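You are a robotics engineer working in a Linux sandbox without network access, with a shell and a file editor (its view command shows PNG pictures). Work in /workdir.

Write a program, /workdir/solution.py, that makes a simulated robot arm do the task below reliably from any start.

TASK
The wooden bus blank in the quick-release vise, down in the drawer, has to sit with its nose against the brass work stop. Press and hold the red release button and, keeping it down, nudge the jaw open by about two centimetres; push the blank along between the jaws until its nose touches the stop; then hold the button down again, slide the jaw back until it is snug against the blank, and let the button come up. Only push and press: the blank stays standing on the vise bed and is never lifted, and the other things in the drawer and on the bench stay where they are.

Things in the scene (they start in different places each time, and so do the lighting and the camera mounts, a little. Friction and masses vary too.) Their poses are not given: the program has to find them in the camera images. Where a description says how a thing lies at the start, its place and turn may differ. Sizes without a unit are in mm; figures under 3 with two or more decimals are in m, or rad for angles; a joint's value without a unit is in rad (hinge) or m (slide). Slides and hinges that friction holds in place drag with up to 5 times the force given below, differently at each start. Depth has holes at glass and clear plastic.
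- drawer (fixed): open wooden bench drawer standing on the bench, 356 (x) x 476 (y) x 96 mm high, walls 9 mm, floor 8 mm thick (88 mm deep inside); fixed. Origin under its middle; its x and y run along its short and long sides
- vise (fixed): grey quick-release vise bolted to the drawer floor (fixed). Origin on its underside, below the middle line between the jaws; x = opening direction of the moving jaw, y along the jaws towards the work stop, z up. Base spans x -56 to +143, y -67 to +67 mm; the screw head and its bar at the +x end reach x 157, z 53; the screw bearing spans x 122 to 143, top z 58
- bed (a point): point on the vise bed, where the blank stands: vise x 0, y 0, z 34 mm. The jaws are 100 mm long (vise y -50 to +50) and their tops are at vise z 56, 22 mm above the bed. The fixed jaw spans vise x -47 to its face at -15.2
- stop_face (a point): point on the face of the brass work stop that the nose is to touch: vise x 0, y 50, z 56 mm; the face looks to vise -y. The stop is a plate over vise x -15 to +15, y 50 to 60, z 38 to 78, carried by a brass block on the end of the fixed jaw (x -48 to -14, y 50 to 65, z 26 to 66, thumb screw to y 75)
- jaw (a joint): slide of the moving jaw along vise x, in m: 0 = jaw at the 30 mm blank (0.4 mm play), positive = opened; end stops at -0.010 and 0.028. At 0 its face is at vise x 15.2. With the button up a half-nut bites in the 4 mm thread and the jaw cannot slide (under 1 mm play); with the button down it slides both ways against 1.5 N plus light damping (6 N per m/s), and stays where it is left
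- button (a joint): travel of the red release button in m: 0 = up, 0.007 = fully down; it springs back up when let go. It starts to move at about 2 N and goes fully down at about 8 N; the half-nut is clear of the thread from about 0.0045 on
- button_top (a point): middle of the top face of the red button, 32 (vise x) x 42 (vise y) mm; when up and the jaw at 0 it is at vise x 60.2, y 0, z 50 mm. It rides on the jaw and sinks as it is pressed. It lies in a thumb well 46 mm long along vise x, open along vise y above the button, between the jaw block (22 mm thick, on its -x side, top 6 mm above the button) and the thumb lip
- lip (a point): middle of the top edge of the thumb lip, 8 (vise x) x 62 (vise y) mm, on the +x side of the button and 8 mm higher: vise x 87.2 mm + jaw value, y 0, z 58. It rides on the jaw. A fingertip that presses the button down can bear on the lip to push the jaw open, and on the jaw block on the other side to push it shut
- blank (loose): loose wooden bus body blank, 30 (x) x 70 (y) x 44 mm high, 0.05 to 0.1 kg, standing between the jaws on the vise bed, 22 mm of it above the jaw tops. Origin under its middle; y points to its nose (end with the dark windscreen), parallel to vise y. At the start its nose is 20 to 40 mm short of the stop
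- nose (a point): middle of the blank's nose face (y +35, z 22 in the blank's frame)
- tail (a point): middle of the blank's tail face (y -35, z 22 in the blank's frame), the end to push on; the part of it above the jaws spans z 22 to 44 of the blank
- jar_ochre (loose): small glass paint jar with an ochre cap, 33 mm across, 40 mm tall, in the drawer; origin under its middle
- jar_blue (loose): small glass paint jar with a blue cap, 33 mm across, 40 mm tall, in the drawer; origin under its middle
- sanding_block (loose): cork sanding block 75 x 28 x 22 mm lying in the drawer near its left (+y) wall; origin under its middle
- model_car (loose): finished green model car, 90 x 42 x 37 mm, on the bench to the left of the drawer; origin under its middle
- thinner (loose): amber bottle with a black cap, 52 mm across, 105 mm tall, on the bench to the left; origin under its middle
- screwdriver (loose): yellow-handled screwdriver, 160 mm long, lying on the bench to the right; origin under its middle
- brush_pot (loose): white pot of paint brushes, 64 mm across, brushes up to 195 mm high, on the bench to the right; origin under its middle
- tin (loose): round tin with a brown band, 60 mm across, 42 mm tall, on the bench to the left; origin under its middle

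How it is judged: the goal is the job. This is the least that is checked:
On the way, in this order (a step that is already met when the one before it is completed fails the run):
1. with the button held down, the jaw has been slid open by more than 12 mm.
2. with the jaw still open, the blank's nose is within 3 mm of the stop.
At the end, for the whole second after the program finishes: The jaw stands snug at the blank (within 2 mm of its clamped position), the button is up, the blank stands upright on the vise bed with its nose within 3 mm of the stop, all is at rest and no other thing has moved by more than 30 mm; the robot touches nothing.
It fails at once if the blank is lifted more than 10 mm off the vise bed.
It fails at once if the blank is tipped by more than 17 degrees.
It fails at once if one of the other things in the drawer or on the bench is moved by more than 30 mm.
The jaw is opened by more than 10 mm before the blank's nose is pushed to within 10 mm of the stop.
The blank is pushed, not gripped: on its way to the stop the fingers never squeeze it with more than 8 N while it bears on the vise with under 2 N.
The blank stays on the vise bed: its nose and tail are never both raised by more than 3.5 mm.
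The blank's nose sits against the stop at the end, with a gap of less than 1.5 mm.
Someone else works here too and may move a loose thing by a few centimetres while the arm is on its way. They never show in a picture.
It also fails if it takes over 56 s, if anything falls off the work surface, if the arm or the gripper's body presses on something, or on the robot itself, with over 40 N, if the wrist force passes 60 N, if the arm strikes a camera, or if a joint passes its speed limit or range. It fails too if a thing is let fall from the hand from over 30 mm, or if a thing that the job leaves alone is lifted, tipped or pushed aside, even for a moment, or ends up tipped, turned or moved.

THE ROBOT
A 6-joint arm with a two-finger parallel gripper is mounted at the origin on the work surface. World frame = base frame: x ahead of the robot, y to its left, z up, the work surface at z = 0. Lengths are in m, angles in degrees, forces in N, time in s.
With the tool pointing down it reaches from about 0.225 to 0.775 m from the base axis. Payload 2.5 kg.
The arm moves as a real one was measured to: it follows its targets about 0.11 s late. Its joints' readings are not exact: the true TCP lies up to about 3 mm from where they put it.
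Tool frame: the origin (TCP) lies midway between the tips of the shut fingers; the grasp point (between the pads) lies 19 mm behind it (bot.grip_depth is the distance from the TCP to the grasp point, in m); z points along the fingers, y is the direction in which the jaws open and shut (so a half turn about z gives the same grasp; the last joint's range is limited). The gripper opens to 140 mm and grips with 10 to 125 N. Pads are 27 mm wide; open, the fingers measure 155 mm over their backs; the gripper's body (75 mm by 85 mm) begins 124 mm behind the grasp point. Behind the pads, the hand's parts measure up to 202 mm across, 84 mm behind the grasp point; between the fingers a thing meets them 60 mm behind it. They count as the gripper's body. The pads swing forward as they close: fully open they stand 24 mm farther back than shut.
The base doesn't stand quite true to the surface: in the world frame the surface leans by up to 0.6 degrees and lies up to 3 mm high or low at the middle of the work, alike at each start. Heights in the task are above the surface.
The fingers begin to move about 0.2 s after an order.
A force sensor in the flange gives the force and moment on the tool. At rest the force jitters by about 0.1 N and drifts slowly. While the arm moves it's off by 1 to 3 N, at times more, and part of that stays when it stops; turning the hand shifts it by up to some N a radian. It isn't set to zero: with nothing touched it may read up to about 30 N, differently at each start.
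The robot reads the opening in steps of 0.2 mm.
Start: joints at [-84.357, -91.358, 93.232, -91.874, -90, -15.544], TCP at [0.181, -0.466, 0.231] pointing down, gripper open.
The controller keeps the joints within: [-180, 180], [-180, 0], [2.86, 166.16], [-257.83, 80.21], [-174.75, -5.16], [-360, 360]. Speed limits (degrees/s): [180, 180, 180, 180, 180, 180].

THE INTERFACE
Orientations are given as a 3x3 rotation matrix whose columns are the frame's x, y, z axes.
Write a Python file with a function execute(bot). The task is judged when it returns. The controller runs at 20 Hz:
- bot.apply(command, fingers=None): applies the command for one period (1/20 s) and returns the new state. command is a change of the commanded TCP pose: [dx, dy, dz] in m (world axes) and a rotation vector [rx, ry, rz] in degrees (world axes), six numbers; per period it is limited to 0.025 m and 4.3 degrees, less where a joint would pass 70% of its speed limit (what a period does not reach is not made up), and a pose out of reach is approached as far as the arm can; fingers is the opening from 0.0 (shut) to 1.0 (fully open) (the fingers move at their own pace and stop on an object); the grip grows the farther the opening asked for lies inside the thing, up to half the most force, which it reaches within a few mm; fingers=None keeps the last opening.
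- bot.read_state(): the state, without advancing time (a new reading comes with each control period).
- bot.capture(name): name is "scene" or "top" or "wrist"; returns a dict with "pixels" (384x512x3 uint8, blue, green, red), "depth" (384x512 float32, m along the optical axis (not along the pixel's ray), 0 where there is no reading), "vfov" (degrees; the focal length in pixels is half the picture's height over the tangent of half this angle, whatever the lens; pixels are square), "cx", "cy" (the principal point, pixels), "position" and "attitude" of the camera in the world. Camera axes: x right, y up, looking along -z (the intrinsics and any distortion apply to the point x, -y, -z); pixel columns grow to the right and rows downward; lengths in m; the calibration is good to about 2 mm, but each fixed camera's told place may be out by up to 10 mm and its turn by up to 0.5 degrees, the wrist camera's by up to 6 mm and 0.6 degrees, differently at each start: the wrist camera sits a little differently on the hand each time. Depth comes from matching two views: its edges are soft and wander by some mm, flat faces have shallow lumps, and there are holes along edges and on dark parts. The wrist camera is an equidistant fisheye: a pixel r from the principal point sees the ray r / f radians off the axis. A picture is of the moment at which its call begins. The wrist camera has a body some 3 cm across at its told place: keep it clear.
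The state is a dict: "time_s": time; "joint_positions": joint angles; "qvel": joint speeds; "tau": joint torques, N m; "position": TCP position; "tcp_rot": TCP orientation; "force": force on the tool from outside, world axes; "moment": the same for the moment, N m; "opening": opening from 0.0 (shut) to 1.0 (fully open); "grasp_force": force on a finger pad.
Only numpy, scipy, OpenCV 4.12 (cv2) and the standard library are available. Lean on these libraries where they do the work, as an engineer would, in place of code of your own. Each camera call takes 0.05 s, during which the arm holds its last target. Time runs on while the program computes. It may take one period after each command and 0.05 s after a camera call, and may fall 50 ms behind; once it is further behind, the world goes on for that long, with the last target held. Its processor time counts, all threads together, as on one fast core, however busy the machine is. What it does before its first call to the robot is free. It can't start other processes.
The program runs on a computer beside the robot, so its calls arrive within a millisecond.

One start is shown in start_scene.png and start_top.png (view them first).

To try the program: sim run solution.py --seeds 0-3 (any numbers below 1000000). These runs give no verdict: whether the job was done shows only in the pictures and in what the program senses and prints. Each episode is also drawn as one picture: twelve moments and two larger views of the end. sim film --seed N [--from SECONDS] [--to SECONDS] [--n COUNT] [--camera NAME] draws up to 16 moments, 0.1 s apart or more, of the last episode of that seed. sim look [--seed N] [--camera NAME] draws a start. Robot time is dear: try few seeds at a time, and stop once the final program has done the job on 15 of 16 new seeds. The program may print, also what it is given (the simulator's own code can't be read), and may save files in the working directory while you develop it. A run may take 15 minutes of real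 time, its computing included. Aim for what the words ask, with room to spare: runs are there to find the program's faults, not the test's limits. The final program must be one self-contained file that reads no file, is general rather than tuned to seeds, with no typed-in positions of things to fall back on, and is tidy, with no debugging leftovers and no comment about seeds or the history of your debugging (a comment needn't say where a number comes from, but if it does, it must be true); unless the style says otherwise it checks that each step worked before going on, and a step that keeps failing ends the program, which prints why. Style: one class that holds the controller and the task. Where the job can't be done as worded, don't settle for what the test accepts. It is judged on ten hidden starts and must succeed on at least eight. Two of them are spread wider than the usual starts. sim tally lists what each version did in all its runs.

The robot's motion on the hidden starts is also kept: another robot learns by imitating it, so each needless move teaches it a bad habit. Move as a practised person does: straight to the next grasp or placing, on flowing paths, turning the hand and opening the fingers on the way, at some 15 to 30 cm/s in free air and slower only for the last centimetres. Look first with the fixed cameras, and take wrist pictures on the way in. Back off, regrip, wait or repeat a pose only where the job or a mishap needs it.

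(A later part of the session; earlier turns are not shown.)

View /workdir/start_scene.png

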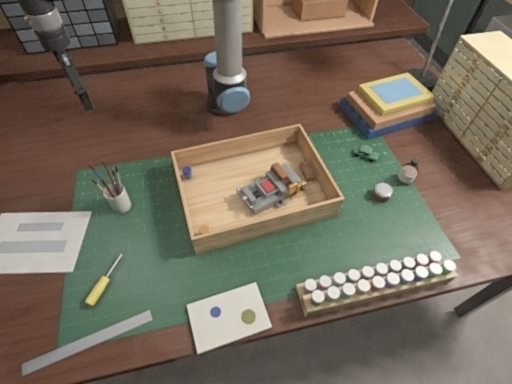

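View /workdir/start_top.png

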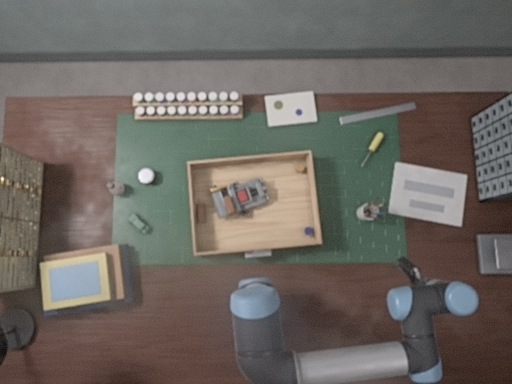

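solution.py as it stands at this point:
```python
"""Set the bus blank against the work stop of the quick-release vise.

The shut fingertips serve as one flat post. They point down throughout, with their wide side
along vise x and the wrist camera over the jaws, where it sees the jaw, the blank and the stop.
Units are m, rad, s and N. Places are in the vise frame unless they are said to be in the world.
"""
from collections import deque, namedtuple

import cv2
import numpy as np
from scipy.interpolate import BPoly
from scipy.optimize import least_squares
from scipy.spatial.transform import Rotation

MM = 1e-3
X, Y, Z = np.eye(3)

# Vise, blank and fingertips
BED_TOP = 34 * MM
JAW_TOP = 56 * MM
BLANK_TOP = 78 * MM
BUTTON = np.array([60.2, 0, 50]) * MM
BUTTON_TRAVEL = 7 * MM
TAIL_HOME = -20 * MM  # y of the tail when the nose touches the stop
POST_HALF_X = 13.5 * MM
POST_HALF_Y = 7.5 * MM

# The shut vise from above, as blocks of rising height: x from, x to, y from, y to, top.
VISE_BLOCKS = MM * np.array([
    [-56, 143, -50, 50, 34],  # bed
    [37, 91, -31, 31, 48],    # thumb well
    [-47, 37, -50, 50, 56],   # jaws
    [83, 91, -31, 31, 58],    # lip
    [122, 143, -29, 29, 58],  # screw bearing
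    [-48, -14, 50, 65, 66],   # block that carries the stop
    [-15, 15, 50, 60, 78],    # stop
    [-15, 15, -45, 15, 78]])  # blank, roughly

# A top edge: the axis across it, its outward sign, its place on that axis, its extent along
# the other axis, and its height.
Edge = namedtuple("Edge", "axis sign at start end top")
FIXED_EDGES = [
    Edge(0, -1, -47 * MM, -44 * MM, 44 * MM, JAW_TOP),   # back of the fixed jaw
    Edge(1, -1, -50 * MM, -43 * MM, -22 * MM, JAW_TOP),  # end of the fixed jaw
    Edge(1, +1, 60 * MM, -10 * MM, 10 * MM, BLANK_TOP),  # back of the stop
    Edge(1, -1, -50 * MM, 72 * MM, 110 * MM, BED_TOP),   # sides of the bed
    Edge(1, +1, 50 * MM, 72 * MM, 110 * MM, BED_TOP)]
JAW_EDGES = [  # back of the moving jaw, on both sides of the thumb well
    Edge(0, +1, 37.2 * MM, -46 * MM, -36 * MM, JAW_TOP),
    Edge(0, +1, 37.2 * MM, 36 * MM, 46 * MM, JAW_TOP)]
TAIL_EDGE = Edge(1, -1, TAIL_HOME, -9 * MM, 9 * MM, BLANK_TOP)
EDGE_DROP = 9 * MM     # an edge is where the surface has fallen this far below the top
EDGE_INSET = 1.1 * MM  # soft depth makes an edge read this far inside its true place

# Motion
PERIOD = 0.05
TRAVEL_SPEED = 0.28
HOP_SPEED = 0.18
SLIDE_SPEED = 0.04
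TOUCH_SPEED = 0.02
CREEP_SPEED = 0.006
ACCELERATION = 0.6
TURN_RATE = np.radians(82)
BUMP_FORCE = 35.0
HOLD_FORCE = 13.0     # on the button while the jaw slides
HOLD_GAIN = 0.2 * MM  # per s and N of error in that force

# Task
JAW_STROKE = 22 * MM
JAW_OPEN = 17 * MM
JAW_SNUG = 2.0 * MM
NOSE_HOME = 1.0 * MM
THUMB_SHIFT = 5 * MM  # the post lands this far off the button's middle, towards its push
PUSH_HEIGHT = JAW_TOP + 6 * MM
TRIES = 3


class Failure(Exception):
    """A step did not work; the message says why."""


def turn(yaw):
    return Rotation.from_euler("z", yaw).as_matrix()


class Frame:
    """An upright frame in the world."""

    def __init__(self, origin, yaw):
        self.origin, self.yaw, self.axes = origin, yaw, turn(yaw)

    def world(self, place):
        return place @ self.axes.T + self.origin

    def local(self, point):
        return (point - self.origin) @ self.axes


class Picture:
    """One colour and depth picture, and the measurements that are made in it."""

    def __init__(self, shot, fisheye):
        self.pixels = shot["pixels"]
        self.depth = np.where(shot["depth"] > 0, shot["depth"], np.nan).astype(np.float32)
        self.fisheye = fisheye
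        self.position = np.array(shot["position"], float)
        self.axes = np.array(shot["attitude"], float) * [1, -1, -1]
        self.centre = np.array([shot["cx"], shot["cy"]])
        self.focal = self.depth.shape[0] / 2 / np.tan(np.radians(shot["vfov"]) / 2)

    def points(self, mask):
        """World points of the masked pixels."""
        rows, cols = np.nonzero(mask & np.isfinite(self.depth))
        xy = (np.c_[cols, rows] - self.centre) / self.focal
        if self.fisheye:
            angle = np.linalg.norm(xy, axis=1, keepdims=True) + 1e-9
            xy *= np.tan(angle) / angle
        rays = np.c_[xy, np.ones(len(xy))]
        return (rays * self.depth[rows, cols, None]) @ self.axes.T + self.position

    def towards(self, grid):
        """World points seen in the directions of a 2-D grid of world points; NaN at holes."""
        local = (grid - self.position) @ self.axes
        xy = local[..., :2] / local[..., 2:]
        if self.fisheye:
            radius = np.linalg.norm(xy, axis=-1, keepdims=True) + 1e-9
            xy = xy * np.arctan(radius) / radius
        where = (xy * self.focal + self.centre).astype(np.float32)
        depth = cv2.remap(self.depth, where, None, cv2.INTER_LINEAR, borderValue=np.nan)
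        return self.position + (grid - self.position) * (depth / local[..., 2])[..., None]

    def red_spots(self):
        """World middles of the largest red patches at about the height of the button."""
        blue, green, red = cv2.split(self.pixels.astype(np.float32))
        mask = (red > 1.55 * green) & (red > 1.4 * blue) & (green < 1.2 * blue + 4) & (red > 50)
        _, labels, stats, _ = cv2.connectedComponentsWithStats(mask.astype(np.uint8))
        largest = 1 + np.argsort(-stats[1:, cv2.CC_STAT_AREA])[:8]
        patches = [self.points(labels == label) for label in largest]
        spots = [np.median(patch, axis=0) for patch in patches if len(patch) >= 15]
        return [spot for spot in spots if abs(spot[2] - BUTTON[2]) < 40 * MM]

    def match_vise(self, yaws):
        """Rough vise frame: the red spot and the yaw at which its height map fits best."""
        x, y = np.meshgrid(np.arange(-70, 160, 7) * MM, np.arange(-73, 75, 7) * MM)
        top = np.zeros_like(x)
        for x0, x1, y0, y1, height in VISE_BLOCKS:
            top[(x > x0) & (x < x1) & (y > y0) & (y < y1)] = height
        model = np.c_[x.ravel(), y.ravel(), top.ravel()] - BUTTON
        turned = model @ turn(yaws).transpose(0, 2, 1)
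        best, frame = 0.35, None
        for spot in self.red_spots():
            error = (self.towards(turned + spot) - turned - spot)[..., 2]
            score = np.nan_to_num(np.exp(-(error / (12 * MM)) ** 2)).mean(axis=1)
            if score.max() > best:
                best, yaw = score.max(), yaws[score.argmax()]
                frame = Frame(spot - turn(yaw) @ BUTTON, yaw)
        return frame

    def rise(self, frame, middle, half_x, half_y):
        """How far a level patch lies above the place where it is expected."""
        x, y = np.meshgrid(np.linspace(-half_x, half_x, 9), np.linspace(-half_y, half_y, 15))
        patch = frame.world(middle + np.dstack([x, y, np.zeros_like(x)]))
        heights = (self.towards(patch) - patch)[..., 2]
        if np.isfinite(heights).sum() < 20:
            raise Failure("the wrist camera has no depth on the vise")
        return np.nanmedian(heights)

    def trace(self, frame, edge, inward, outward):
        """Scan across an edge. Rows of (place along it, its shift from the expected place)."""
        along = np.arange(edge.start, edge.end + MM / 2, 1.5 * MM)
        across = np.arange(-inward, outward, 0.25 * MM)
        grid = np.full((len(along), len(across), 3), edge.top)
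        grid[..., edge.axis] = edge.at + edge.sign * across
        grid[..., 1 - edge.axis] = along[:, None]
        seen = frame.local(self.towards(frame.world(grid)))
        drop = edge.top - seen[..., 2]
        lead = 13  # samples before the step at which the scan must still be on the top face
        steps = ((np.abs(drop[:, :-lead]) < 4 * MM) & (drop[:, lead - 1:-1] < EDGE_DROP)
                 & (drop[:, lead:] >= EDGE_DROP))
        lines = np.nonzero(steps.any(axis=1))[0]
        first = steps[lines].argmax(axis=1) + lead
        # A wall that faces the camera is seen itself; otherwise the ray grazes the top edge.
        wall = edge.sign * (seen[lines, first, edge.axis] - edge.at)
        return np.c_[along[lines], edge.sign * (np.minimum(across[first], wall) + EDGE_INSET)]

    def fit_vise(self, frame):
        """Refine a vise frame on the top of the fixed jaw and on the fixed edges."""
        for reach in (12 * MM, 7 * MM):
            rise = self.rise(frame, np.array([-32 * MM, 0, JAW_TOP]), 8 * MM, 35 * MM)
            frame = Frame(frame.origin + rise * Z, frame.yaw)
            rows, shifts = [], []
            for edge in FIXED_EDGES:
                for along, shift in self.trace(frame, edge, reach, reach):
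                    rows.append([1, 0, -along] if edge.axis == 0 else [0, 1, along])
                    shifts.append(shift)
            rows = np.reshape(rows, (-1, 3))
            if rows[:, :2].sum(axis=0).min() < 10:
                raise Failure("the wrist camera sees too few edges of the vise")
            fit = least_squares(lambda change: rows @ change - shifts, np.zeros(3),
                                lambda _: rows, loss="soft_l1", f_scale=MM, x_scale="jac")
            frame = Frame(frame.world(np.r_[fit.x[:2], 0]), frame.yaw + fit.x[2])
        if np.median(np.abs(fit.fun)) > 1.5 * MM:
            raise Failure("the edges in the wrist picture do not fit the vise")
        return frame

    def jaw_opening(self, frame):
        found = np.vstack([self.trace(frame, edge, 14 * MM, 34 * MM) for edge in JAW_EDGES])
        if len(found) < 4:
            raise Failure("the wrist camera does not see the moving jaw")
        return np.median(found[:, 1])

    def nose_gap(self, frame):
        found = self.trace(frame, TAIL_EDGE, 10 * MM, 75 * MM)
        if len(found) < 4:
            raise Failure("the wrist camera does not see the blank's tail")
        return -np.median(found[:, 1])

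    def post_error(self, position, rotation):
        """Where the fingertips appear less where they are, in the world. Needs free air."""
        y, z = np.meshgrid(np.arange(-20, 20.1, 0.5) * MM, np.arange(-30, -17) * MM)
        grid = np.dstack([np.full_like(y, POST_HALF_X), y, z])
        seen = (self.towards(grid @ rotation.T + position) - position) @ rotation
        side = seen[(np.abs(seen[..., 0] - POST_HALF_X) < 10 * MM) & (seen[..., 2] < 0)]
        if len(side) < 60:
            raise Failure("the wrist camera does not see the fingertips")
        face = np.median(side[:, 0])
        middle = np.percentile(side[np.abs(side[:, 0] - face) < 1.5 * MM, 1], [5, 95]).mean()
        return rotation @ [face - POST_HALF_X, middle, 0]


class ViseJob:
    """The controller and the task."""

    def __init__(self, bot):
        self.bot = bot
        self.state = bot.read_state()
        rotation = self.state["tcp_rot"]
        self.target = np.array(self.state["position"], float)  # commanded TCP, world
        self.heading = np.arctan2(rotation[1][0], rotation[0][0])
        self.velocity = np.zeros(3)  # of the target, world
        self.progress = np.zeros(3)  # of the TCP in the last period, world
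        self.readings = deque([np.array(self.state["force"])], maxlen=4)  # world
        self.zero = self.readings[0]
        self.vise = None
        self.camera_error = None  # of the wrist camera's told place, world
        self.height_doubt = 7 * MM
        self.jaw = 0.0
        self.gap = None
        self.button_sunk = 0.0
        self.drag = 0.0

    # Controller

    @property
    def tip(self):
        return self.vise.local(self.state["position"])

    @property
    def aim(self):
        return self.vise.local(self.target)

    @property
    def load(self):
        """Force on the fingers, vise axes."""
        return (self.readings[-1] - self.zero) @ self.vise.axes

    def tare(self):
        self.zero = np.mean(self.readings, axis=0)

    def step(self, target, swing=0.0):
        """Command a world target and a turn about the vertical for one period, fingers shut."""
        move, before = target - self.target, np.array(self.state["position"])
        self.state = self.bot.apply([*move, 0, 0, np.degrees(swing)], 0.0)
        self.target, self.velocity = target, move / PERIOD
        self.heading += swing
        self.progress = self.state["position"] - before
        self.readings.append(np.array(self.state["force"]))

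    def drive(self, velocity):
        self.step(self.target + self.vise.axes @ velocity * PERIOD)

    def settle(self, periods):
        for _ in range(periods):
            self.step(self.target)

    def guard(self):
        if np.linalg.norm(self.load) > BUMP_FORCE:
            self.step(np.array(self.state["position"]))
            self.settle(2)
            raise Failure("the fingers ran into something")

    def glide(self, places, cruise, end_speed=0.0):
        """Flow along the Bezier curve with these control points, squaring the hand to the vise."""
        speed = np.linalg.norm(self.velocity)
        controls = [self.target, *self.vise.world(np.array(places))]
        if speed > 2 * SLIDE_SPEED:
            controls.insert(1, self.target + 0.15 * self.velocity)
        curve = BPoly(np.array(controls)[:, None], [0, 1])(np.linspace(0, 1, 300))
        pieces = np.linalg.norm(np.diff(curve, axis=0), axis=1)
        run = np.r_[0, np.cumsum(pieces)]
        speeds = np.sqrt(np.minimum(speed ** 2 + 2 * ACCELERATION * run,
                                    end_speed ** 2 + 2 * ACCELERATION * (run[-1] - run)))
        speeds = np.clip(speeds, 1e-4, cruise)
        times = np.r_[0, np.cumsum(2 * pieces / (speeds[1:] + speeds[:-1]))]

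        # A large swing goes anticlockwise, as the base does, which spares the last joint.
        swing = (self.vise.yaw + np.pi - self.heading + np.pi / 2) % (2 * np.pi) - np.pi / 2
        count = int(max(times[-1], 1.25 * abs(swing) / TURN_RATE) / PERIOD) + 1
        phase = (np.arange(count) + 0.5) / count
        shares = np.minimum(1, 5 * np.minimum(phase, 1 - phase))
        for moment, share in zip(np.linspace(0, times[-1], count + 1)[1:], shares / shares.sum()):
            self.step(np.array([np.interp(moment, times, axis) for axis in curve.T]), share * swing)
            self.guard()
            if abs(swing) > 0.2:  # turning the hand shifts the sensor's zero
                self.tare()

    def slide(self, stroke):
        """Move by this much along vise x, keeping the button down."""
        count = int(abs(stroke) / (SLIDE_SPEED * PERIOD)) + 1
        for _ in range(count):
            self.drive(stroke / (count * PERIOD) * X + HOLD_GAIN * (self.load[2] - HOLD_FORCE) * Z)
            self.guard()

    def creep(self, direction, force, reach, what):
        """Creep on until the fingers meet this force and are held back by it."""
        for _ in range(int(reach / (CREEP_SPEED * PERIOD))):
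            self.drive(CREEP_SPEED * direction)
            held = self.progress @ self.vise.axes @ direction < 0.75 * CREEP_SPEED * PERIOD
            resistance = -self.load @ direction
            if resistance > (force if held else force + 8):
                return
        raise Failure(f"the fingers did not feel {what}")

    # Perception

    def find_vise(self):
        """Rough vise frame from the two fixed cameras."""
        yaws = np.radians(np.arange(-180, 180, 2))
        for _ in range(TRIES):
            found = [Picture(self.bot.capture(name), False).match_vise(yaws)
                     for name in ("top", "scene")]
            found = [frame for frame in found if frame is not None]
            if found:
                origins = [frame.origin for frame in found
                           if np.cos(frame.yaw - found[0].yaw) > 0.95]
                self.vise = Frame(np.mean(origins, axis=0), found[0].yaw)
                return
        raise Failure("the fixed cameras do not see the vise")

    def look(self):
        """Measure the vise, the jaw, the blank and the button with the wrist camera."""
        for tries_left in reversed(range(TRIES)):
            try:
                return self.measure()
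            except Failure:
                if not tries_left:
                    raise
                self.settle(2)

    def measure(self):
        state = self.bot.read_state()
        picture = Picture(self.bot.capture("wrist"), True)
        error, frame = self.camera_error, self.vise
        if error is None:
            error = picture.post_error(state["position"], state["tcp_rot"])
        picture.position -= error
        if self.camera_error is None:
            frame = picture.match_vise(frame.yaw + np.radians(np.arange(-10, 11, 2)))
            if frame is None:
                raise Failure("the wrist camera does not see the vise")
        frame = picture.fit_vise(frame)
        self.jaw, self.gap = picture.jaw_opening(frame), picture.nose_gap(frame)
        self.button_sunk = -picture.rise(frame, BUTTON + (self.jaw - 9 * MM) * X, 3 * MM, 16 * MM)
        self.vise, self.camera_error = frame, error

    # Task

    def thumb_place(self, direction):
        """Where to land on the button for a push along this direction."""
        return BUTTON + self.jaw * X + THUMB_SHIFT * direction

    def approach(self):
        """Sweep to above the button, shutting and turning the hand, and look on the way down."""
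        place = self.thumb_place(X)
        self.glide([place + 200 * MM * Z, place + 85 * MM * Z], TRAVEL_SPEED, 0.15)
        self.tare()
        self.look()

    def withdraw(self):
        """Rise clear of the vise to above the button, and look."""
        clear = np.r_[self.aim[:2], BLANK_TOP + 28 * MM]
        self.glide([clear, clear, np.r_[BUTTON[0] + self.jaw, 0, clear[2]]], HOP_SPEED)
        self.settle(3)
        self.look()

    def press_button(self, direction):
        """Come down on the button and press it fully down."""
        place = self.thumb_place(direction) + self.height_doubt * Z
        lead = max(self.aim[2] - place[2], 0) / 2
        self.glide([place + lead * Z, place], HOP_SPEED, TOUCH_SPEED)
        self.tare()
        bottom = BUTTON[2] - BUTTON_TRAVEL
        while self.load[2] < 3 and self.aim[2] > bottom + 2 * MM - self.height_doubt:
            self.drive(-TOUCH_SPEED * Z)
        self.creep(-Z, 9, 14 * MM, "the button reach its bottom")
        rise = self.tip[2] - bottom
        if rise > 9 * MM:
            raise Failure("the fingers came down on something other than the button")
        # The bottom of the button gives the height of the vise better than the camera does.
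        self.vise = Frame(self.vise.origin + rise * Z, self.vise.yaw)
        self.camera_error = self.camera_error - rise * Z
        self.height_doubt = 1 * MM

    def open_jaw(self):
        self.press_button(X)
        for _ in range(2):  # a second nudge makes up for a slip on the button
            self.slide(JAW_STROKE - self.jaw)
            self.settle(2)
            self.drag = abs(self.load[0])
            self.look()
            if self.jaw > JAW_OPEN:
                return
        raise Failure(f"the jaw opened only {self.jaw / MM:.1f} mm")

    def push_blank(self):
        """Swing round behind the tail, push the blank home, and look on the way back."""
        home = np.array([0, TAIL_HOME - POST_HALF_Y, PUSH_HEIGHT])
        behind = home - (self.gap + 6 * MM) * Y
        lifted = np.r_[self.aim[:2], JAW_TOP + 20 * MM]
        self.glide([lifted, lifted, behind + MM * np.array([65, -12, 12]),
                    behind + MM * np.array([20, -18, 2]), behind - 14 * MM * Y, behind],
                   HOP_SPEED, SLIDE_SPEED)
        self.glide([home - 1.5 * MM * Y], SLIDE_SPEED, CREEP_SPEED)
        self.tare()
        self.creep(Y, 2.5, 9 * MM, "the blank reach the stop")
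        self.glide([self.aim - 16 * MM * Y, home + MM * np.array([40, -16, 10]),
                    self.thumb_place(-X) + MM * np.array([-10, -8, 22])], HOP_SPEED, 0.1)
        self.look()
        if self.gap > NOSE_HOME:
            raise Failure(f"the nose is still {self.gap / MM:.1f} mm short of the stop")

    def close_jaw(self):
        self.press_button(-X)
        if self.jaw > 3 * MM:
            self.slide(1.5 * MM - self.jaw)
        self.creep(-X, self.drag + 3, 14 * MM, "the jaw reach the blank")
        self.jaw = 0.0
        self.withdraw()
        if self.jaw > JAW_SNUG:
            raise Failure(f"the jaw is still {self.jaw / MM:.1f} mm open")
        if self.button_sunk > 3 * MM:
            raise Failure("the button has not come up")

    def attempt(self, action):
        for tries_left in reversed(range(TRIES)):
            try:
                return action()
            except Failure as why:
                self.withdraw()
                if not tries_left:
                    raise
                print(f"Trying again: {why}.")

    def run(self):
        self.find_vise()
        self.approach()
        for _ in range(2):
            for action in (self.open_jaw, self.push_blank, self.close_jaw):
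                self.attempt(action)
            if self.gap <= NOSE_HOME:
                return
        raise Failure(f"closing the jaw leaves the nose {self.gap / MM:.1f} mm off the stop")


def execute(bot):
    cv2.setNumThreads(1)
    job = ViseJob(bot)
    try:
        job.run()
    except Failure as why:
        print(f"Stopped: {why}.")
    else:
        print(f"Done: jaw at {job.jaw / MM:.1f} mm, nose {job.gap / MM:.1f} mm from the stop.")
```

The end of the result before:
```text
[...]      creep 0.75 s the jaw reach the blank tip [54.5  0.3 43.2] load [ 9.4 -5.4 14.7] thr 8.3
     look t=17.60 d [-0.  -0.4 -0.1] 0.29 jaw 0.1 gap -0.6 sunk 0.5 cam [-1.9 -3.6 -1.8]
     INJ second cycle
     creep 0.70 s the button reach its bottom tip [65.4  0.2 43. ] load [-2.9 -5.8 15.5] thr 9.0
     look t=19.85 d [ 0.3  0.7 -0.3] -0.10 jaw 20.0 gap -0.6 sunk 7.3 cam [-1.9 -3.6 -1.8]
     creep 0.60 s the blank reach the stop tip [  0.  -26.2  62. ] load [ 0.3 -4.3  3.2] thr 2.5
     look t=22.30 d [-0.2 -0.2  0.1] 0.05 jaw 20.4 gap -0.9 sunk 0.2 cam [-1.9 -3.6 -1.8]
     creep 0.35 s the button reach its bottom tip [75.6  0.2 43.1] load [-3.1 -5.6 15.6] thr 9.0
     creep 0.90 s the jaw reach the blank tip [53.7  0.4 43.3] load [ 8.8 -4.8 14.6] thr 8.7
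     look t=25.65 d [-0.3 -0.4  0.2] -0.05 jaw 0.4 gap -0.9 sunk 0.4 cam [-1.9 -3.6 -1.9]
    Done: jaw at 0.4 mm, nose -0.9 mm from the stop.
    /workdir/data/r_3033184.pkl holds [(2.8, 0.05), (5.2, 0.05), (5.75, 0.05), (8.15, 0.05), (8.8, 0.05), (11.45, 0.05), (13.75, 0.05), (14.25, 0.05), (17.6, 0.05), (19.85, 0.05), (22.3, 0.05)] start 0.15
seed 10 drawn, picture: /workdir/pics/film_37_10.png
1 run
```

```bash
cd /workdir; cat > a6.py <<'E'
from solution import *
import pickle,glob
np.set_printoptions(precision=2,suppress=True,linewidth=200)
yaws=np.radians(np.arange(-180,180,2))
res={}
for f in sorted(glob.glob('data/s_*.pkl')):
    d=pickle.load(open(f,'rb'));o=[]
    for cam in ('top','scene'):
        p=Picture(d[cam],False);v=p.match_vise(yaws)
        l=(v.world(BUTTON)-p.position)@p.axes;u=(l[:2]/l[2]*p.focal+p.centre).round().astype(int)
        b,g,r=p.pixels[u[1]-2:u[1]+3,u[0]-2:u[0]+3].reshape(-1,3).mean(0);o+=[r,r/g,r/b,g/b]
        for name,fn in dict(dark=lambda i:i*.45,bright=lambda i:i*1.5,warm=lambda i:i*[.82,1,1.15],cool=lambda i:i*[1.18,1,.85],haze=lambda i:i+35).items():
            q=Picture(dict(d[cam],pixels=np.clip(fn(d[cam]['pixels'].astype(float)),0,255).astype(np.uint8)),False).match_vise(yaws)
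            res.setdefault((cam,name),[]).append(q is not None and np.linalg.norm(q.origin-v.origin)<.012)
    print(np.array(o))
print({k:int(sum(v)) for k,v in res.items()})
rng=np.random.default_rng(0);res={}
for f in sorted(glob.glob('data/r_*.pkl')):
    log,sh=pickle.load(open(f,'rb'))
    w=[s for s in sh if s[0]=='wrist'][0]
    p=Picture(w[2],True);ref=p.fit_vise(p.match_vise(w[3][1]+np.radians(np.arange(-10,11,2))))
    for name,fn in dict(same=lambda i:i,dark=lambda i:i*.45,bright=lambda i:i*1.5,warm=lambda i:i*[.82,1,1.15],cool=lambda i:i*[1.18,1,.85],haze=lambda i:i+35).items():
        p=Picture(dict(w[2],pixels=np.clip(fn(w[2]['pixels'].astype(float)),0,255).astype(np.uint8)),True)
        try:
            g=p.fit_vise(p.match_vise(ref.yaw+np.radians(rng.uniform(-10,10)+np.arange(-10,11,2))));ok=np.linalg.norm(g.origin-ref.origin)<.001
        except Exception as e: ok=False
        res.setdefault(name,[]).append(ok)
print({k:(int(sum(v)),len(v)) for k,v in res.items()})
E
python3 a6.py
```

```text
[198.68   1.93   1.89   0.98 228.04   2.07   2.14   1.04]
[195.96   1.86   1.84   0.99 213.28   2.26   2.29   1.01]
[181.32   1.89   1.87   0.99 218.2    2.04   2.14   1.05]
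[172.68   1.82   1.81   1.   204.24   2.13   2.17   1.02]
[182.24   1.85   1.82   0.99 209.24   2.03   2.08   1.03]
[178.64   1.73   1.77   1.02 206.6    2.14   2.15   1.  ]
[182.84   1.85   1.83   0.99 208.12   1.95   1.98   1.01]
[174.96   1.88   1.84   0.98 199.64   2.18   2.24   1.03]
[172.36   1.83   1.81   0.99 199.24   2.08   2.11   1.02]
[169.92   1.82   1.8    0.98 191.56   1.77   1.94   1.1 ]
[185.04   1.91   1.89   0.99 207.2    2.03   2.12   1.04]
[182.76   1.78   1.76   0.99 197.56   2.02   2.15   1.06]
[171.92   1.84   1.82   0.99 204.2    2.19   2.26   1.03]
[186.2    1.98   1.94   0.98 210.8    1.97   2.1    1.07]
[198.4    1.91   1.9    0.99 214.28   2.04   2.13   1.05]
[182.08   1.8    1.81   1.01 207.68   2.26   2.29   1.01]
[209.12   1.76   1.77   1.01 211.6    1.9    1.98   1.04]
[171.72   1.76   1.78   1.01 204.08   2.12   2.14   1.01]
[190.12   1.81   1.83   1.01 205.84   2.24   2.29   1.02]
[180.76   1.75   1.77   1.01 202.     1.91   2.02   1.06]
{('top', 'dark'): 20, ('top', 'bright'): 19, ('top', 'warm'): 20, ('top', 'cool'): 0, ('top', 'haze'): 18, ('scene', 'dark'): 20, ('scene', 'bright'): 19, ('scene', 'warm'): 10, ('scene', 'cool'): 19, ('scene', 'haze'): 20}
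{'same': (10, 10), 'dark': (10, 10), 'bright': (9, 10), 'warm': (8, 10), 'cool': (10, 10), 'haze': (10, 10)}
```

```bash
cd /workdir; python3 - <<'E'
s=open('solution.py').read()
a="        mask = (red > 1.55 * green) & (red > 1.4 * blue) & (green < 1.2 * blue + 4) & (red > 50)\n"
assert a in s
s=s.replace(a,"""        # Warm or cool light hardly changes red * blue / green^2, which is near 1 for wood.
        mask = (red * blue > 1.45 * green ** 2) & (red > 1.15 * blue) & (red > 50)
""")
open('solution.py','w').write(s)
E
python3 a6.py | tail -2; cat solution.py | sed -n 225,480p; awk 'length>100' solution.py
```

```text
{('top', 'dark'): 20, ('top', 'bright'): 20, ('top', 'warm'): 20, ('top', 'cool'): 20, ('top', 'haze'): 20, ('scene', 'dark'): 20, ('scene', 'bright'): 19, ('scene', 'warm'): 20, ('scene', 'cool'): 20, ('scene', 'haze'): 20}
{'same': (10, 10), 'dark': (10, 10), 'bright': (10, 10), 'warm': (10, 10), 'cool': (10, 10), 'haze': (10, 10)}
        if len(side) < 60:
            raise Failure("the wrist camera does not see the fingertips")
        face = np.median(side[:, 0])
        middle = np.percentile(side[np.abs(side[:, 0] - face) < 1.5 * MM, 1], [5, 95]).mean()
        return rotation @ [face - POST_HALF_X, middle, 0]


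class ViseJob:
    """The controller and the task."""

    def __init__(self, bot):
        self.bot = bot
        self.state = bot.read_state()
        rotation = self.state["tcp_rot"]
        self.target = np.array(self.state["position"], float)  # commanded TCP, world
        self.heading = np.arctan2(rotation[1][0], rotation[0][0])
        self.velocity = np.zeros(3)  # of the target, world
        self.progress = np.zeros(3)  # of the TCP in the last period, world
        self.readings = deque([np.array(self.state["force"])], maxlen=4)  # world
        self.zero = self.readings[0]
        self.vise = None
        self.camera_error = None  # of the wrist camera's told place, world
        self.height_doubt = 7 * MM
        self.jaw = 0.0
        self.gap = None
        self.button_sunk = 0.0
        self.drag = 0.0

    # Controller

    @property
    def tip(self):
        return self.vise.local(self.state["position"])

    @property
    def aim(self):
        return self.vise.local(self.target)

    @property
    def load(self):
        """Force on the fingers, vise axes."""
        return (self.readings[-1] - self.zero) @ self.vise.axes

    def tare(self):
        self.zero = np.mean(self.readings, axis=0)

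    def step(self, target, swing=0.0):
        """Command a world target and a turn about the vertical for one period, fingers shut."""
        move, before = target - self.target, np.array(self.state["position"])
        self.state = self.bot.apply([*move, 0, 0, np.degrees(swing)], 0.0)
        self.target, self.velocity = target, move / PERIOD
        self.heading += swing
        self.progress = self.state["position"] - before
        self.readings.append(np.array(self.state["force"]))

    def drive(self, velocity):
        self.step(self.target + self.vise.axes @ velocity * PERIOD)

    def settle(self, periods):
        for _ in range(periods):
            self.step(self.target)

    def guard(self):
        if np.linalg.norm(self.load) > BUMP_FORCE:
            self.step(np.array(self.state["position"]))
            self.settle(2)
            raise Failure("the fingers ran into something")

    def glide(self, places, cruise, end_speed=0.0):
        """Flow along the Bezier curve with these control points, squaring the hand to the vise."""
        speed = np.linalg.norm(self.velocity)
        controls = [self.target, *self.vise.world(np.array(places))]
        if speed > 2 * SLIDE_SPEED:
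            controls.insert(1, self.target + 0.15 * self.velocity)
        curve = BPoly(np.array(controls)[:, None], [0, 1])(np.linspace(0, 1, 300))
        pieces = np.linalg.norm(np.diff(curve, axis=0), axis=1)
        run = np.r_[0, np.cumsum(pieces)]
        speeds = np.sqrt(np.minimum(speed ** 2 + 2 * ACCELERATION * run,
                                    end_speed ** 2 + 2 * ACCELERATION * (run[-1] - run)))
        speeds = np.clip(speeds, 1e-4, cruise)
        times = np.r_[0, np.cumsum(2 * pieces / (speeds[1:] + speeds[:-1]))]

        # A large swing goes anticlockwise, as the base does, which spares the last joint.
        swing = (self.vise.yaw + np.pi - self.heading + np.pi / 2) % (2 * np.pi) - np.pi / 2
        count = int(max(times[-1], 1.25 * abs(swing) / TURN_RATE) / PERIOD) + 1
        phase = (np.arange(count) + 0.5) / count
        shares = np.minimum(1, 5 * np.minimum(phase, 1 - phase))
        for moment, share in zip(np.linspace(0, times[-1], count + 1)[1:], shares / shares.sum()):
            self.step(np.array([np.interp(moment, times, axis) for axis in curve.T]), share * swing)
            self.guard()
            if abs(swing) > 0.2:  # turning the hand shifts the sensor's zero
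                self.tare()

    def slide(self, stroke):
        """Move by this much along vise x, keeping the button down."""
        count = int(abs(stroke) / (SLIDE_SPEED * PERIOD)) + 1
        for _ in range(count):
            self.drive(stroke / (count * PERIOD) * X + HOLD_GAIN * (self.load[2] - HOLD_FORCE) * Z)
            self.guard()

    def creep(self, direction, force, reach, what):
        """Creep on until the fingers meet this force and are held back by it."""
        for _ in range(int(reach / (CREEP_SPEED * PERIOD))):
            self.drive(CREEP_SPEED * direction)
            held = self.progress @ self.vise.axes @ direction < 0.75 * CREEP_SPEED * PERIOD
            resistance = -self.load @ direction
            if resistance > (force if held else force + 8):
                return
        raise Failure(f"the fingers did not feel {what}")

    # Perception

    def find_vise(self):
        """Rough vise frame from the two fixed cameras."""
        yaws = np.radians(np.arange(-180, 180, 2))
        for _ in range(TRIES):
            found = [Picture(self.bot.capture(name), False).match_vise(yaws)
                     for name in ("top", "scene")]
            found = [frame for frame in found if frame is not None]
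            if found:
                origins = [frame.origin for frame in found
                           if np.cos(frame.yaw - found[0].yaw) > 0.95]
                self.vise = Frame(np.mean(origins, axis=0), found[0].yaw)
                return
        raise Failure("the fixed cameras do not see the vise")

    def look(self):
        """Measure the vise, the jaw, the blank and the button with the wrist camera."""
        for tries_left in reversed(range(TRIES)):
            try:
                return self.measure()
            except Failure:
                if not tries_left:
                    raise
                self.settle(2)

    def measure(self):
        state = self.bot.read_state()
        picture = Picture(self.bot.capture("wrist"), True)
        error, frame = self.camera_error, self.vise
        if error is None:
            error = picture.post_error(state["position"], state["tcp_rot"])
        picture.position -= error
        if self.camera_error is None:
            frame = picture.match_vise(frame.yaw + np.radians(np.arange(-10, 11, 2)))
            if frame is None:
                raise Failure("the wrist camera does not see the vise")
        frame = picture.fit_vise(frame)
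        self.jaw, self.gap = picture.jaw_opening(frame), picture.nose_gap(frame)
        self.button_sunk = -picture.rise(frame, BUTTON + (self.jaw - 9 * MM) * X, 3 * MM, 16 * MM)
        self.vise, self.camera_error = frame, error

    # Task

    def thumb_place(self, direction):
        """Where to land on the button for a push along this direction."""
        return BUTTON + self.jaw * X + THUMB_SHIFT * direction

    def approach(self):
        """Sweep to above the button, shutting and turning the hand, and look on the way down."""
        place = self.thumb_place(X)
        self.glide([place + 200 * MM * Z, place + 85 * MM * Z], TRAVEL_SPEED, 0.15)
        self.tare()
        self.look()

    def withdraw(self):
        """Rise clear of the vise to above the button, and look."""
        clear = np.r_[self.aim[:2], BLANK_TOP + 28 * MM]
        self.glide([clear, clear, np.r_[BUTTON[0] + self.jaw, 0, clear[2]]], HOP_SPEED)
        self.settle(3)
        self.look()

    def press_button(self, direction):
        """Come down on the button and press it fully down."""
        place = self.thumb_place(direction) + self.height_doubt * Z
        lead = max(self.aim[2] - place[2], 0) / 2
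        self.glide([place + lead * Z, place], HOP_SPEED, TOUCH_SPEED)
        self.tare()
        bottom = BUTTON[2] - BUTTON_TRAVEL
        while self.load[2] < 3 and self.aim[2] > bottom + 2 * MM - self.height_doubt:
            self.drive(-TOUCH_SPEED * Z)
        self.creep(-Z, 9, 14 * MM, "the button reach its bottom")
        rise = self.tip[2] - bottom
        if rise > 9 * MM:
            raise Failure("the fingers came down on something other than the button")
        # The bottom of the button gives the height of the vise better than the camera does.
        self.vise = Frame(self.vise.origin + rise * Z, self.vise.yaw)
        self.camera_error = self.camera_error - rise * Z
        self.height_doubt = 1 * MM

    def open_jaw(self):
        self.press_button(X)
        for _ in range(2):  # a second nudge makes up for a slip on the button
            self.slide(JAW_STROKE - self.jaw)
            self.settle(2)
            self.drag = abs(self.load[0])
            self.look()
            if self.jaw > JAW_OPEN:
                return
        raise Failure(f"the jaw opened only {self.jaw / MM:.1f} mm")

    def push_blank(self):
        """Swing round behind the tail, push the blank home, and look on the way back."""
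        home = np.array([0, TAIL_HOME - POST_HALF_Y, PUSH_HEIGHT])
        behind = home - (self.gap + 6 * MM) * Y
        lifted = np.r_[self.aim[:2], JAW_TOP + 20 * MM]
        self.glide([lifted, lifted, behind + MM * np.array([65, -12, 12]),
                    behind + MM * np.array([20, -18, 2]), behind - 14 * MM * Y, behind],
                   HOP_SPEED, SLIDE_SPEED)
        self.glide([home - 1.5 * MM * Y], SLIDE_SPEED, CREEP_SPEED)
        self.tare()
        self.creep(Y, 2.5, 9 * MM, "the blank reach the stop")
        self.glide([self.aim - 16 * MM * Y, home + MM * np.array([40, -16, 10]),
                    self.thumb_place(-X) + MM * np.array([-10, -8, 22])], HOP_SPEED, 0.1)
        self.look()
        if self.gap > NOSE_HOME:
            raise Failure(f"the nose is still {self.gap / MM:.1f} mm short of the stop")

    def close_jaw(self):
        self.press_button(-X)
        if self.jaw > 3 * MM:
            self.slide(1.5 * MM - self.jaw)
        self.creep(-X, self.drag + 3, 14 * MM, "the jaw reach the blank")
        self.jaw = 0.0
        self.withdraw()
        if self.jaw > JAW_SNUG:
            raise Failure(f"the jaw is still {self.jaw / MM:.1f} mm open")
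        if self.button_sunk > 3 * MM:
            raise Failure("the button has not come up")

    def attempt(self, action):
        for tries_left in reversed(range(TRIES)):
            try:
                return action()
            except Failure as why:
                self.withdraw()
                if not tries_left:
                    raise
                print(f"Trying again: {why}.")

    def run(self):
        self.find_vise()
        self.approach()
        for _ in range(2):
            for action in (self.open_jaw, self.push_blank, self.close_jaw):
                self.attempt(action)
            if self.gap <= NOSE_HOME:
                return
        raise Failure(f"closing the jaw leaves the nose {self.gap / MM:.1f} mm off the stop")


def execute(bot):
    cv2.setNumThreads(1)
    job = ViseJob(bot)
    try:
        job.run()
```

```bash
cd /workdir; sim run solution.py --seeds 4100-4107
```

```text
seed 4100: ran (13.55 s)
  peaks (forces smoothed over 0.04 s; joint_speed as a share of its limit): {'wrist_N': 25.0, 'joint_speed': 0.26}
  printed:
    Done: jaw at 1.0 mm, nose -1.1 mm from the stop.
seed 4101: ran (13.95 s)
  peaks (forces smoothed over 0.04 s; joint_speed as a share of its limit): {'wrist_N': 16.7, 'joint_speed': 0.32}
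  printed:
    Done: jaw at -0.1 mm, nose -0.4 mm from the stop.
seed 4102: ran (12.85 s)
  peaks (forces smoothed over 0.04 s; joint_speed as a share of its limit): {'wrist_N': 22.21, 'joint_speed': 0.23}
  printed:
    Done: jaw at 1.0 mm, nose -0.4 mm from the stop.
seed 4103: ran (12.62 s, 0.07 s of it while the program computed)
  peaks (forces smoothed over 0.04 s; joint_speed as a share of its limit): {'wrist_N': 22.48, 'joint_speed': 0.2}
  printed:
    Done: jaw at 0.4 mm, nose -0.8 mm from the stop.
seed 4104: ran (13.0 s)
  peaks (forces smoothed over 0.04 s; joint_speed as a share of its limit): {'wrist_N': 17.87, 'joint_speed': 0.31}
  printed:
    Done: jaw at 0.6 mm, nose -0.9 mm from the stop.
seed 4105: ran (12.95 s)
  peaks (forces smoothed over 0.04 s; joint_speed as a share of its limit): {'wrist_N': 22.94, 'joint_speed': 0.29}
  printed:
    Done: jaw at -0.3 mm, nose -0.6 mm from the stop.
seed 4106: ran (13.75 s)
  peaks (forces smoothed over 0.04 s; joint_speed as a share of its limit): {'wrist_N': 21.14, 'joint_speed': 0.3}
  printed:
    Done: jaw at 0.2 mm, nose -0.4 mm from the stop.
seed 4107: ran (13.55 s)
  peaks (forces smoothed over 0.04 s; joint_speed as a share of its limit): {'wrist_N': 17.5, 'joint_speed': 0.3}
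  printed:
    Done: jaw at 0.5 mm, nose -0.1 mm from the stop.
seed 4100 drawn, picture: /workdir/pics/film_45_4100.png
seed 4101 drawn, picture: /workdir/pics/film_45_4101.png
seed 4102 drawn, picture: /workdir/pics/film_45_4102.png
seed 4103 drawn, picture: /workdir/pics/film_45_4103.png
seed 4104 drawn, picture: /workdir/pics/film_45_4104.png
seed 4105 drawn, picture: /workdir/pics/film_45_4105.png
seed 4106 drawn, picture: /workdir/pics/film_45_4106.png
seed 4107 drawn, picture: /workdir/pics/film_45_4107.png
8 run
```

```bash
cd /workdir; sim run solution.py --seeds 4108-4115; python3 - <<'E'
import cv2,glob,numpy as np
ims=[];top=[]
for s in range(4100,4116):
    im=cv2.imread(glob.glob(f'pics/film_*_{s}.png')[0])
    ims.append(cv2.resize(im[800:960,220:380],None,fx=2.4,fy=2.4,interpolation=cv2.INTER_CUBIC))
    top.append(np.hstack([im[60:200,20:280],im[510:650,920:1180]]))
cv2.imwrite('m.png',np.vstack([np.hstack(ims[i*4:i*4+4]) for i in range(4)]))
cv2.imwrite('m2.png',np.vstack([np.hstack(top[i*3:i*3+3] + [np.zeros_like(top[0])]*(3-len(top[i*3:i*3+3]))) for i in range(6)]))
E
```

View /workdir/m.png

View /workdir/m2.png

```text
seed 4108: ran (12.55 s)
  peaks (forces smoothed over 0.04 s; joint_speed as a share of its limit): {'wrist_N': 21.4, 'joint_speed': 0.26}
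  printed:
    Done: jaw at 0.5 mm, nose -1.4 mm from the stop.
seed 4109: ran (12.9 s)
  peaks (forces smoothed over 0.04 s; joint_speed as a share of its limit): {'wrist_N': 16.85, 'joint_speed': 0.29}
  printed:
    Done: jaw at 0.5 mm, nose -0.6 mm from the stop.
seed 4110: ran (12.6 s)
  peaks (forces smoothed over 0.04 s; joint_speed as a share of its limit): {'wrist_N': 23.92, 'joint_speed': 0.25}
  printed:
    Done: jaw at 0.9 mm, nose -0.9 mm from the stop.
seed 4111: ran (12.7 s)
  peaks (forces smoothed over 0.04 s; joint_speed as a share of its limit): {'wrist_N': 18.36, 'joint_speed': 0.31}
  printed:
    Done: jaw at 1.4 mm, nose -0.1 mm from the stop.
seed 4112: ran (13.15 s)
  peaks (forces smoothed over 0.04 s; joint_speed as a share of its limit): {'wrist_N': 18.34, 'joint_speed': 0.28}
  printed:
    Done: jaw at 1.0 mm, nose -0.6 mm from the stop.
seed 4113: ran (12.9 s)
  peaks (forces smoothed over 0.04 s; joint_speed as a share of its limit): {'wrist_N': 18.77, 'joint_speed': 0.24}
  printed:
    Done: jaw at 1.1 mm, nose -0.6 mm from the stop.
seed 4114: ran (13.05 s)
  peaks (forces smoothed over 0.04 s; joint_speed as a share of its limit): {'wrist_N': 23.17, 'joint_speed': 0.23}
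  printed:
    Done: jaw at 0.1 mm, nose -1.6 mm from the stop.
seed 4115: ran (12.7 s)
  peaks (forces smoothed over 0.04 s; joint_speed as a share of its limit): {'wrist_N': 21.38, 'joint_speed': 0.29}
  printed:
    Done: jaw at 0.4 mm, nose -1.0 mm from the stop.
seed 4108 drawn, picture: /workdir/pics/film_53_4108.png
seed 4109 drawn, picture: /workdir/pics/film_53_4109.png
seed 4110 drawn, picture: /workdir/pics/film_53_4110.png
seed 4111 drawn, picture: /workdir/pics/film_53_4111.png
seed 4112 drawn, picture: /workdir/pics/film_53_4112.png
seed 4113 drawn, picture: /workdir/pics/film_53_4113.png
seed 4114 drawn, picture: /workdir/pics/film_53_4114.png
seed 4115 drawn, picture: /workdir/pics/film_53_4115.png
8 run
```

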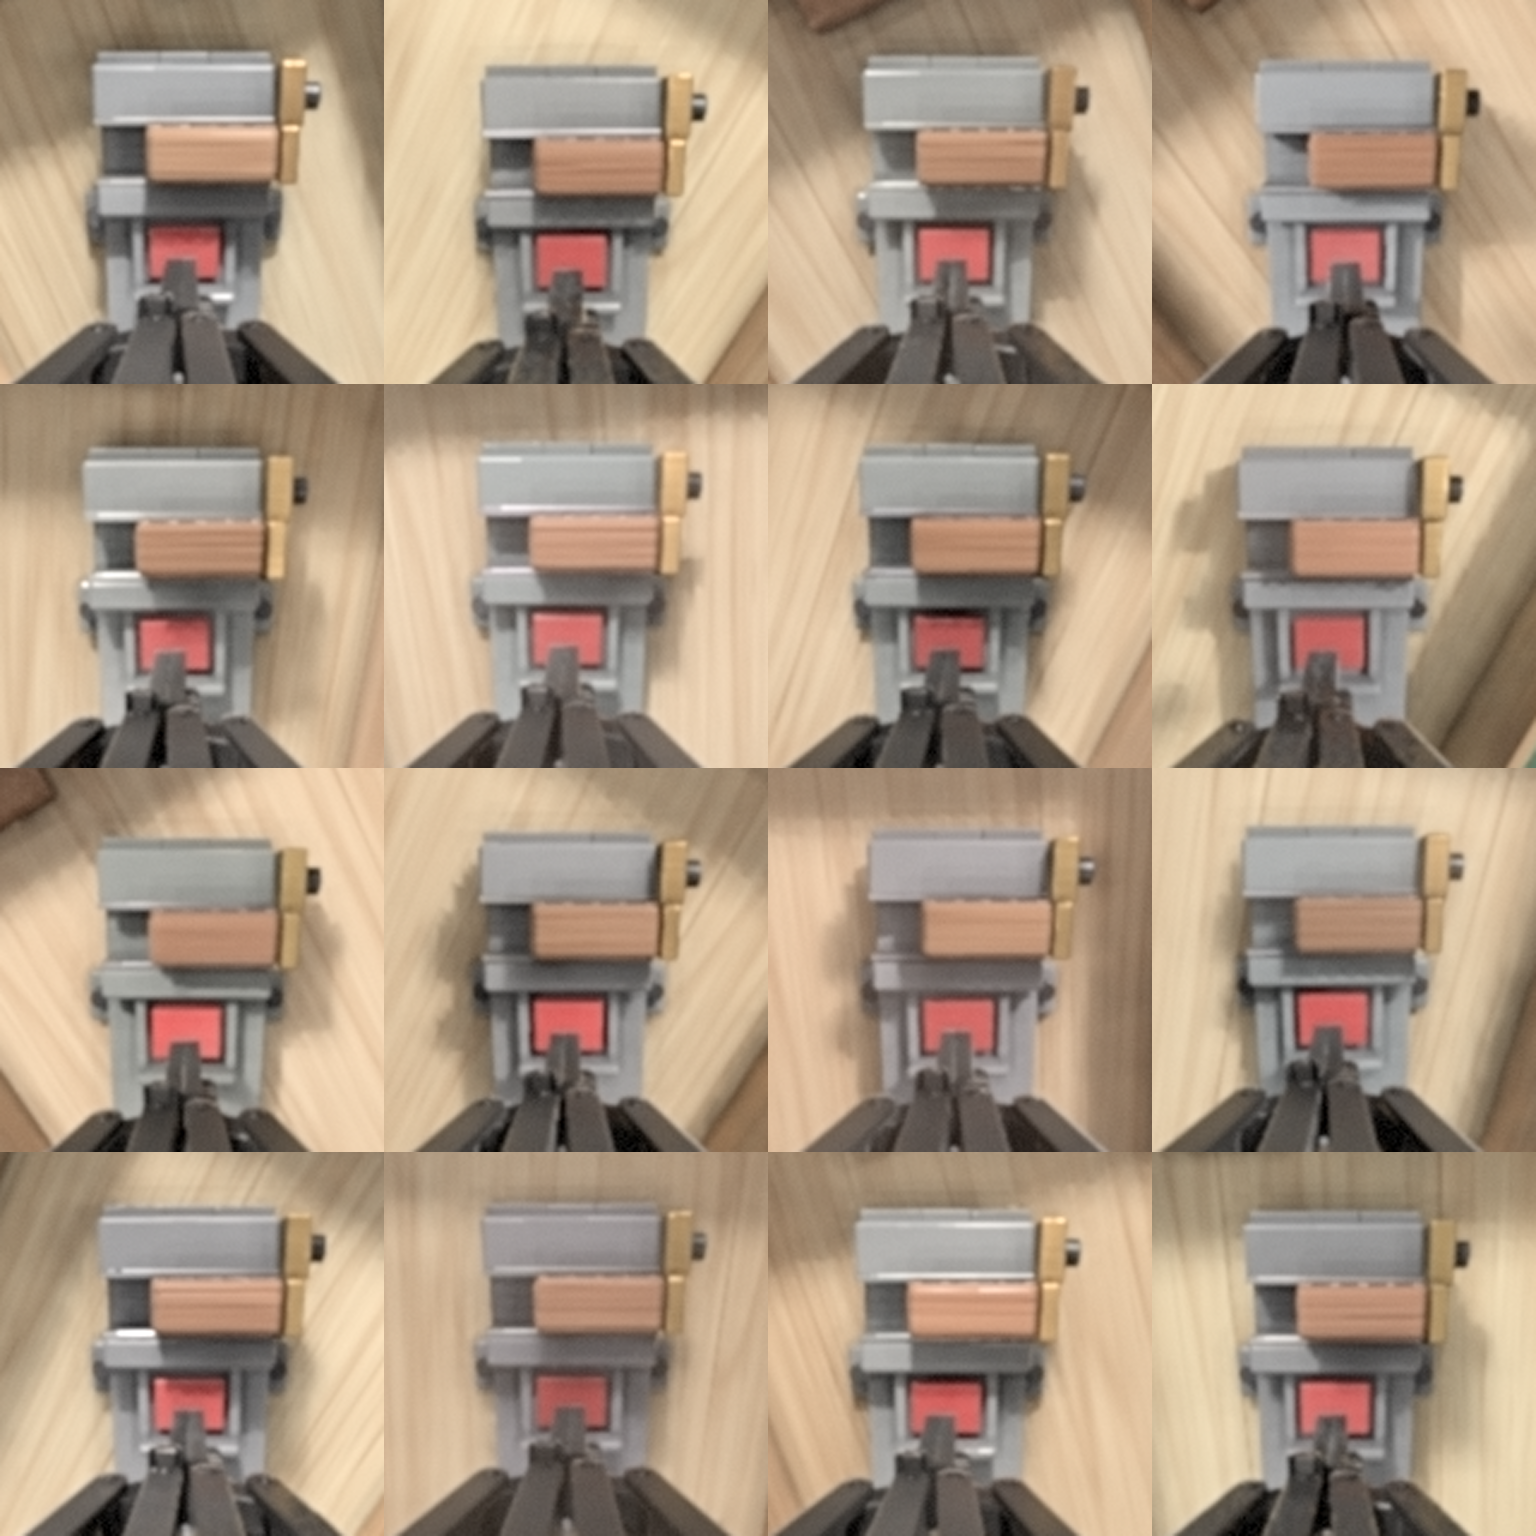

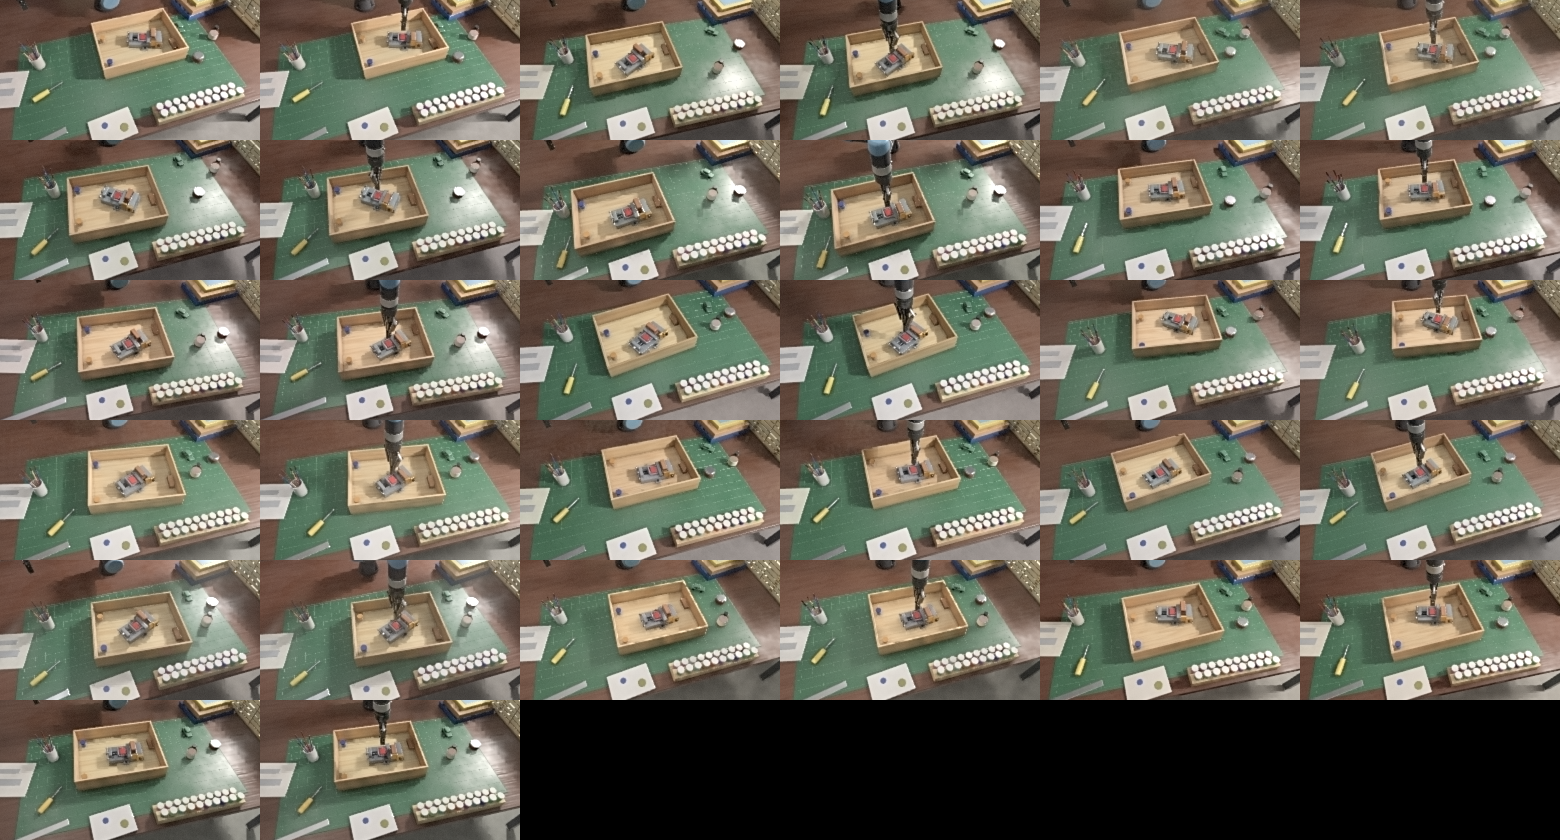

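```bash
cd /workdir; sim tally; rm -rf a[1-6].py clr.py dev.py dev2.py geo.py inj.py inj2.py per.py probe*.py rec.py show.py out.txt m.png m2.png data __pycache__; ls; grep -n -i "seed\|open(" solution.py
```

```text
version 1, probe0.py: 4 runs, on seeds 0-3; peak wrist force 0 N, highest fall 0 mm, largest shift of a thing to be left alone 0 mm
version 2, probe1.py: 1 runs, on seeds 0; peak wrist force 1 N, highest fall 0 mm, largest shift of a thing to be left alone 0 mm
version 3, probe0.py: 20 runs, on seeds 0-19; peak wrist force 0 N, highest fall 0 mm, largest shift of a thing to be left alone 0 mm
version 4, dev.py: 1 runs, on seeds 1; peak wrist force 18 N, highest fall 0 mm, largest shift of a thing to be left alone 0 mm
version 5, dev.py: 2 runs, on seeds 2-3; peak wrist force 28 N, highest fall 0 mm, largest shift of a thing to be left alone 0 mm
version 6, dev.py: 6 runs, on seeds 4-9; peak wrist force 26 N, highest fall 0 mm, largest shift of a thing to be left alone 0 mm
version 7, dev.py: 1 runs, on seeds 10; peak wrist force 5 N, highest fall 0 mm, largest shift of a thing to be left alone 0 mm
version 8, dev2.py: 1 runs, on seeds 6; peak wrist force 27 N, highest fall 0 mm, largest shift of a thing to be left alone 0 mm
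version 9, dev.py: 1 runs, on seeds 10; peak wrist force 22 N, highest fall 0 mm, largest shift of a thing to be left alone 0 mm
version 10, solution.py as it stands: 16 runs, on seeds 4100-4115; peak wrist force 25 N, highest fall 0 mm, largest shift of a thing to be left alone 0 mm
pics
solution.py
start_scene.png
start_top.png
```

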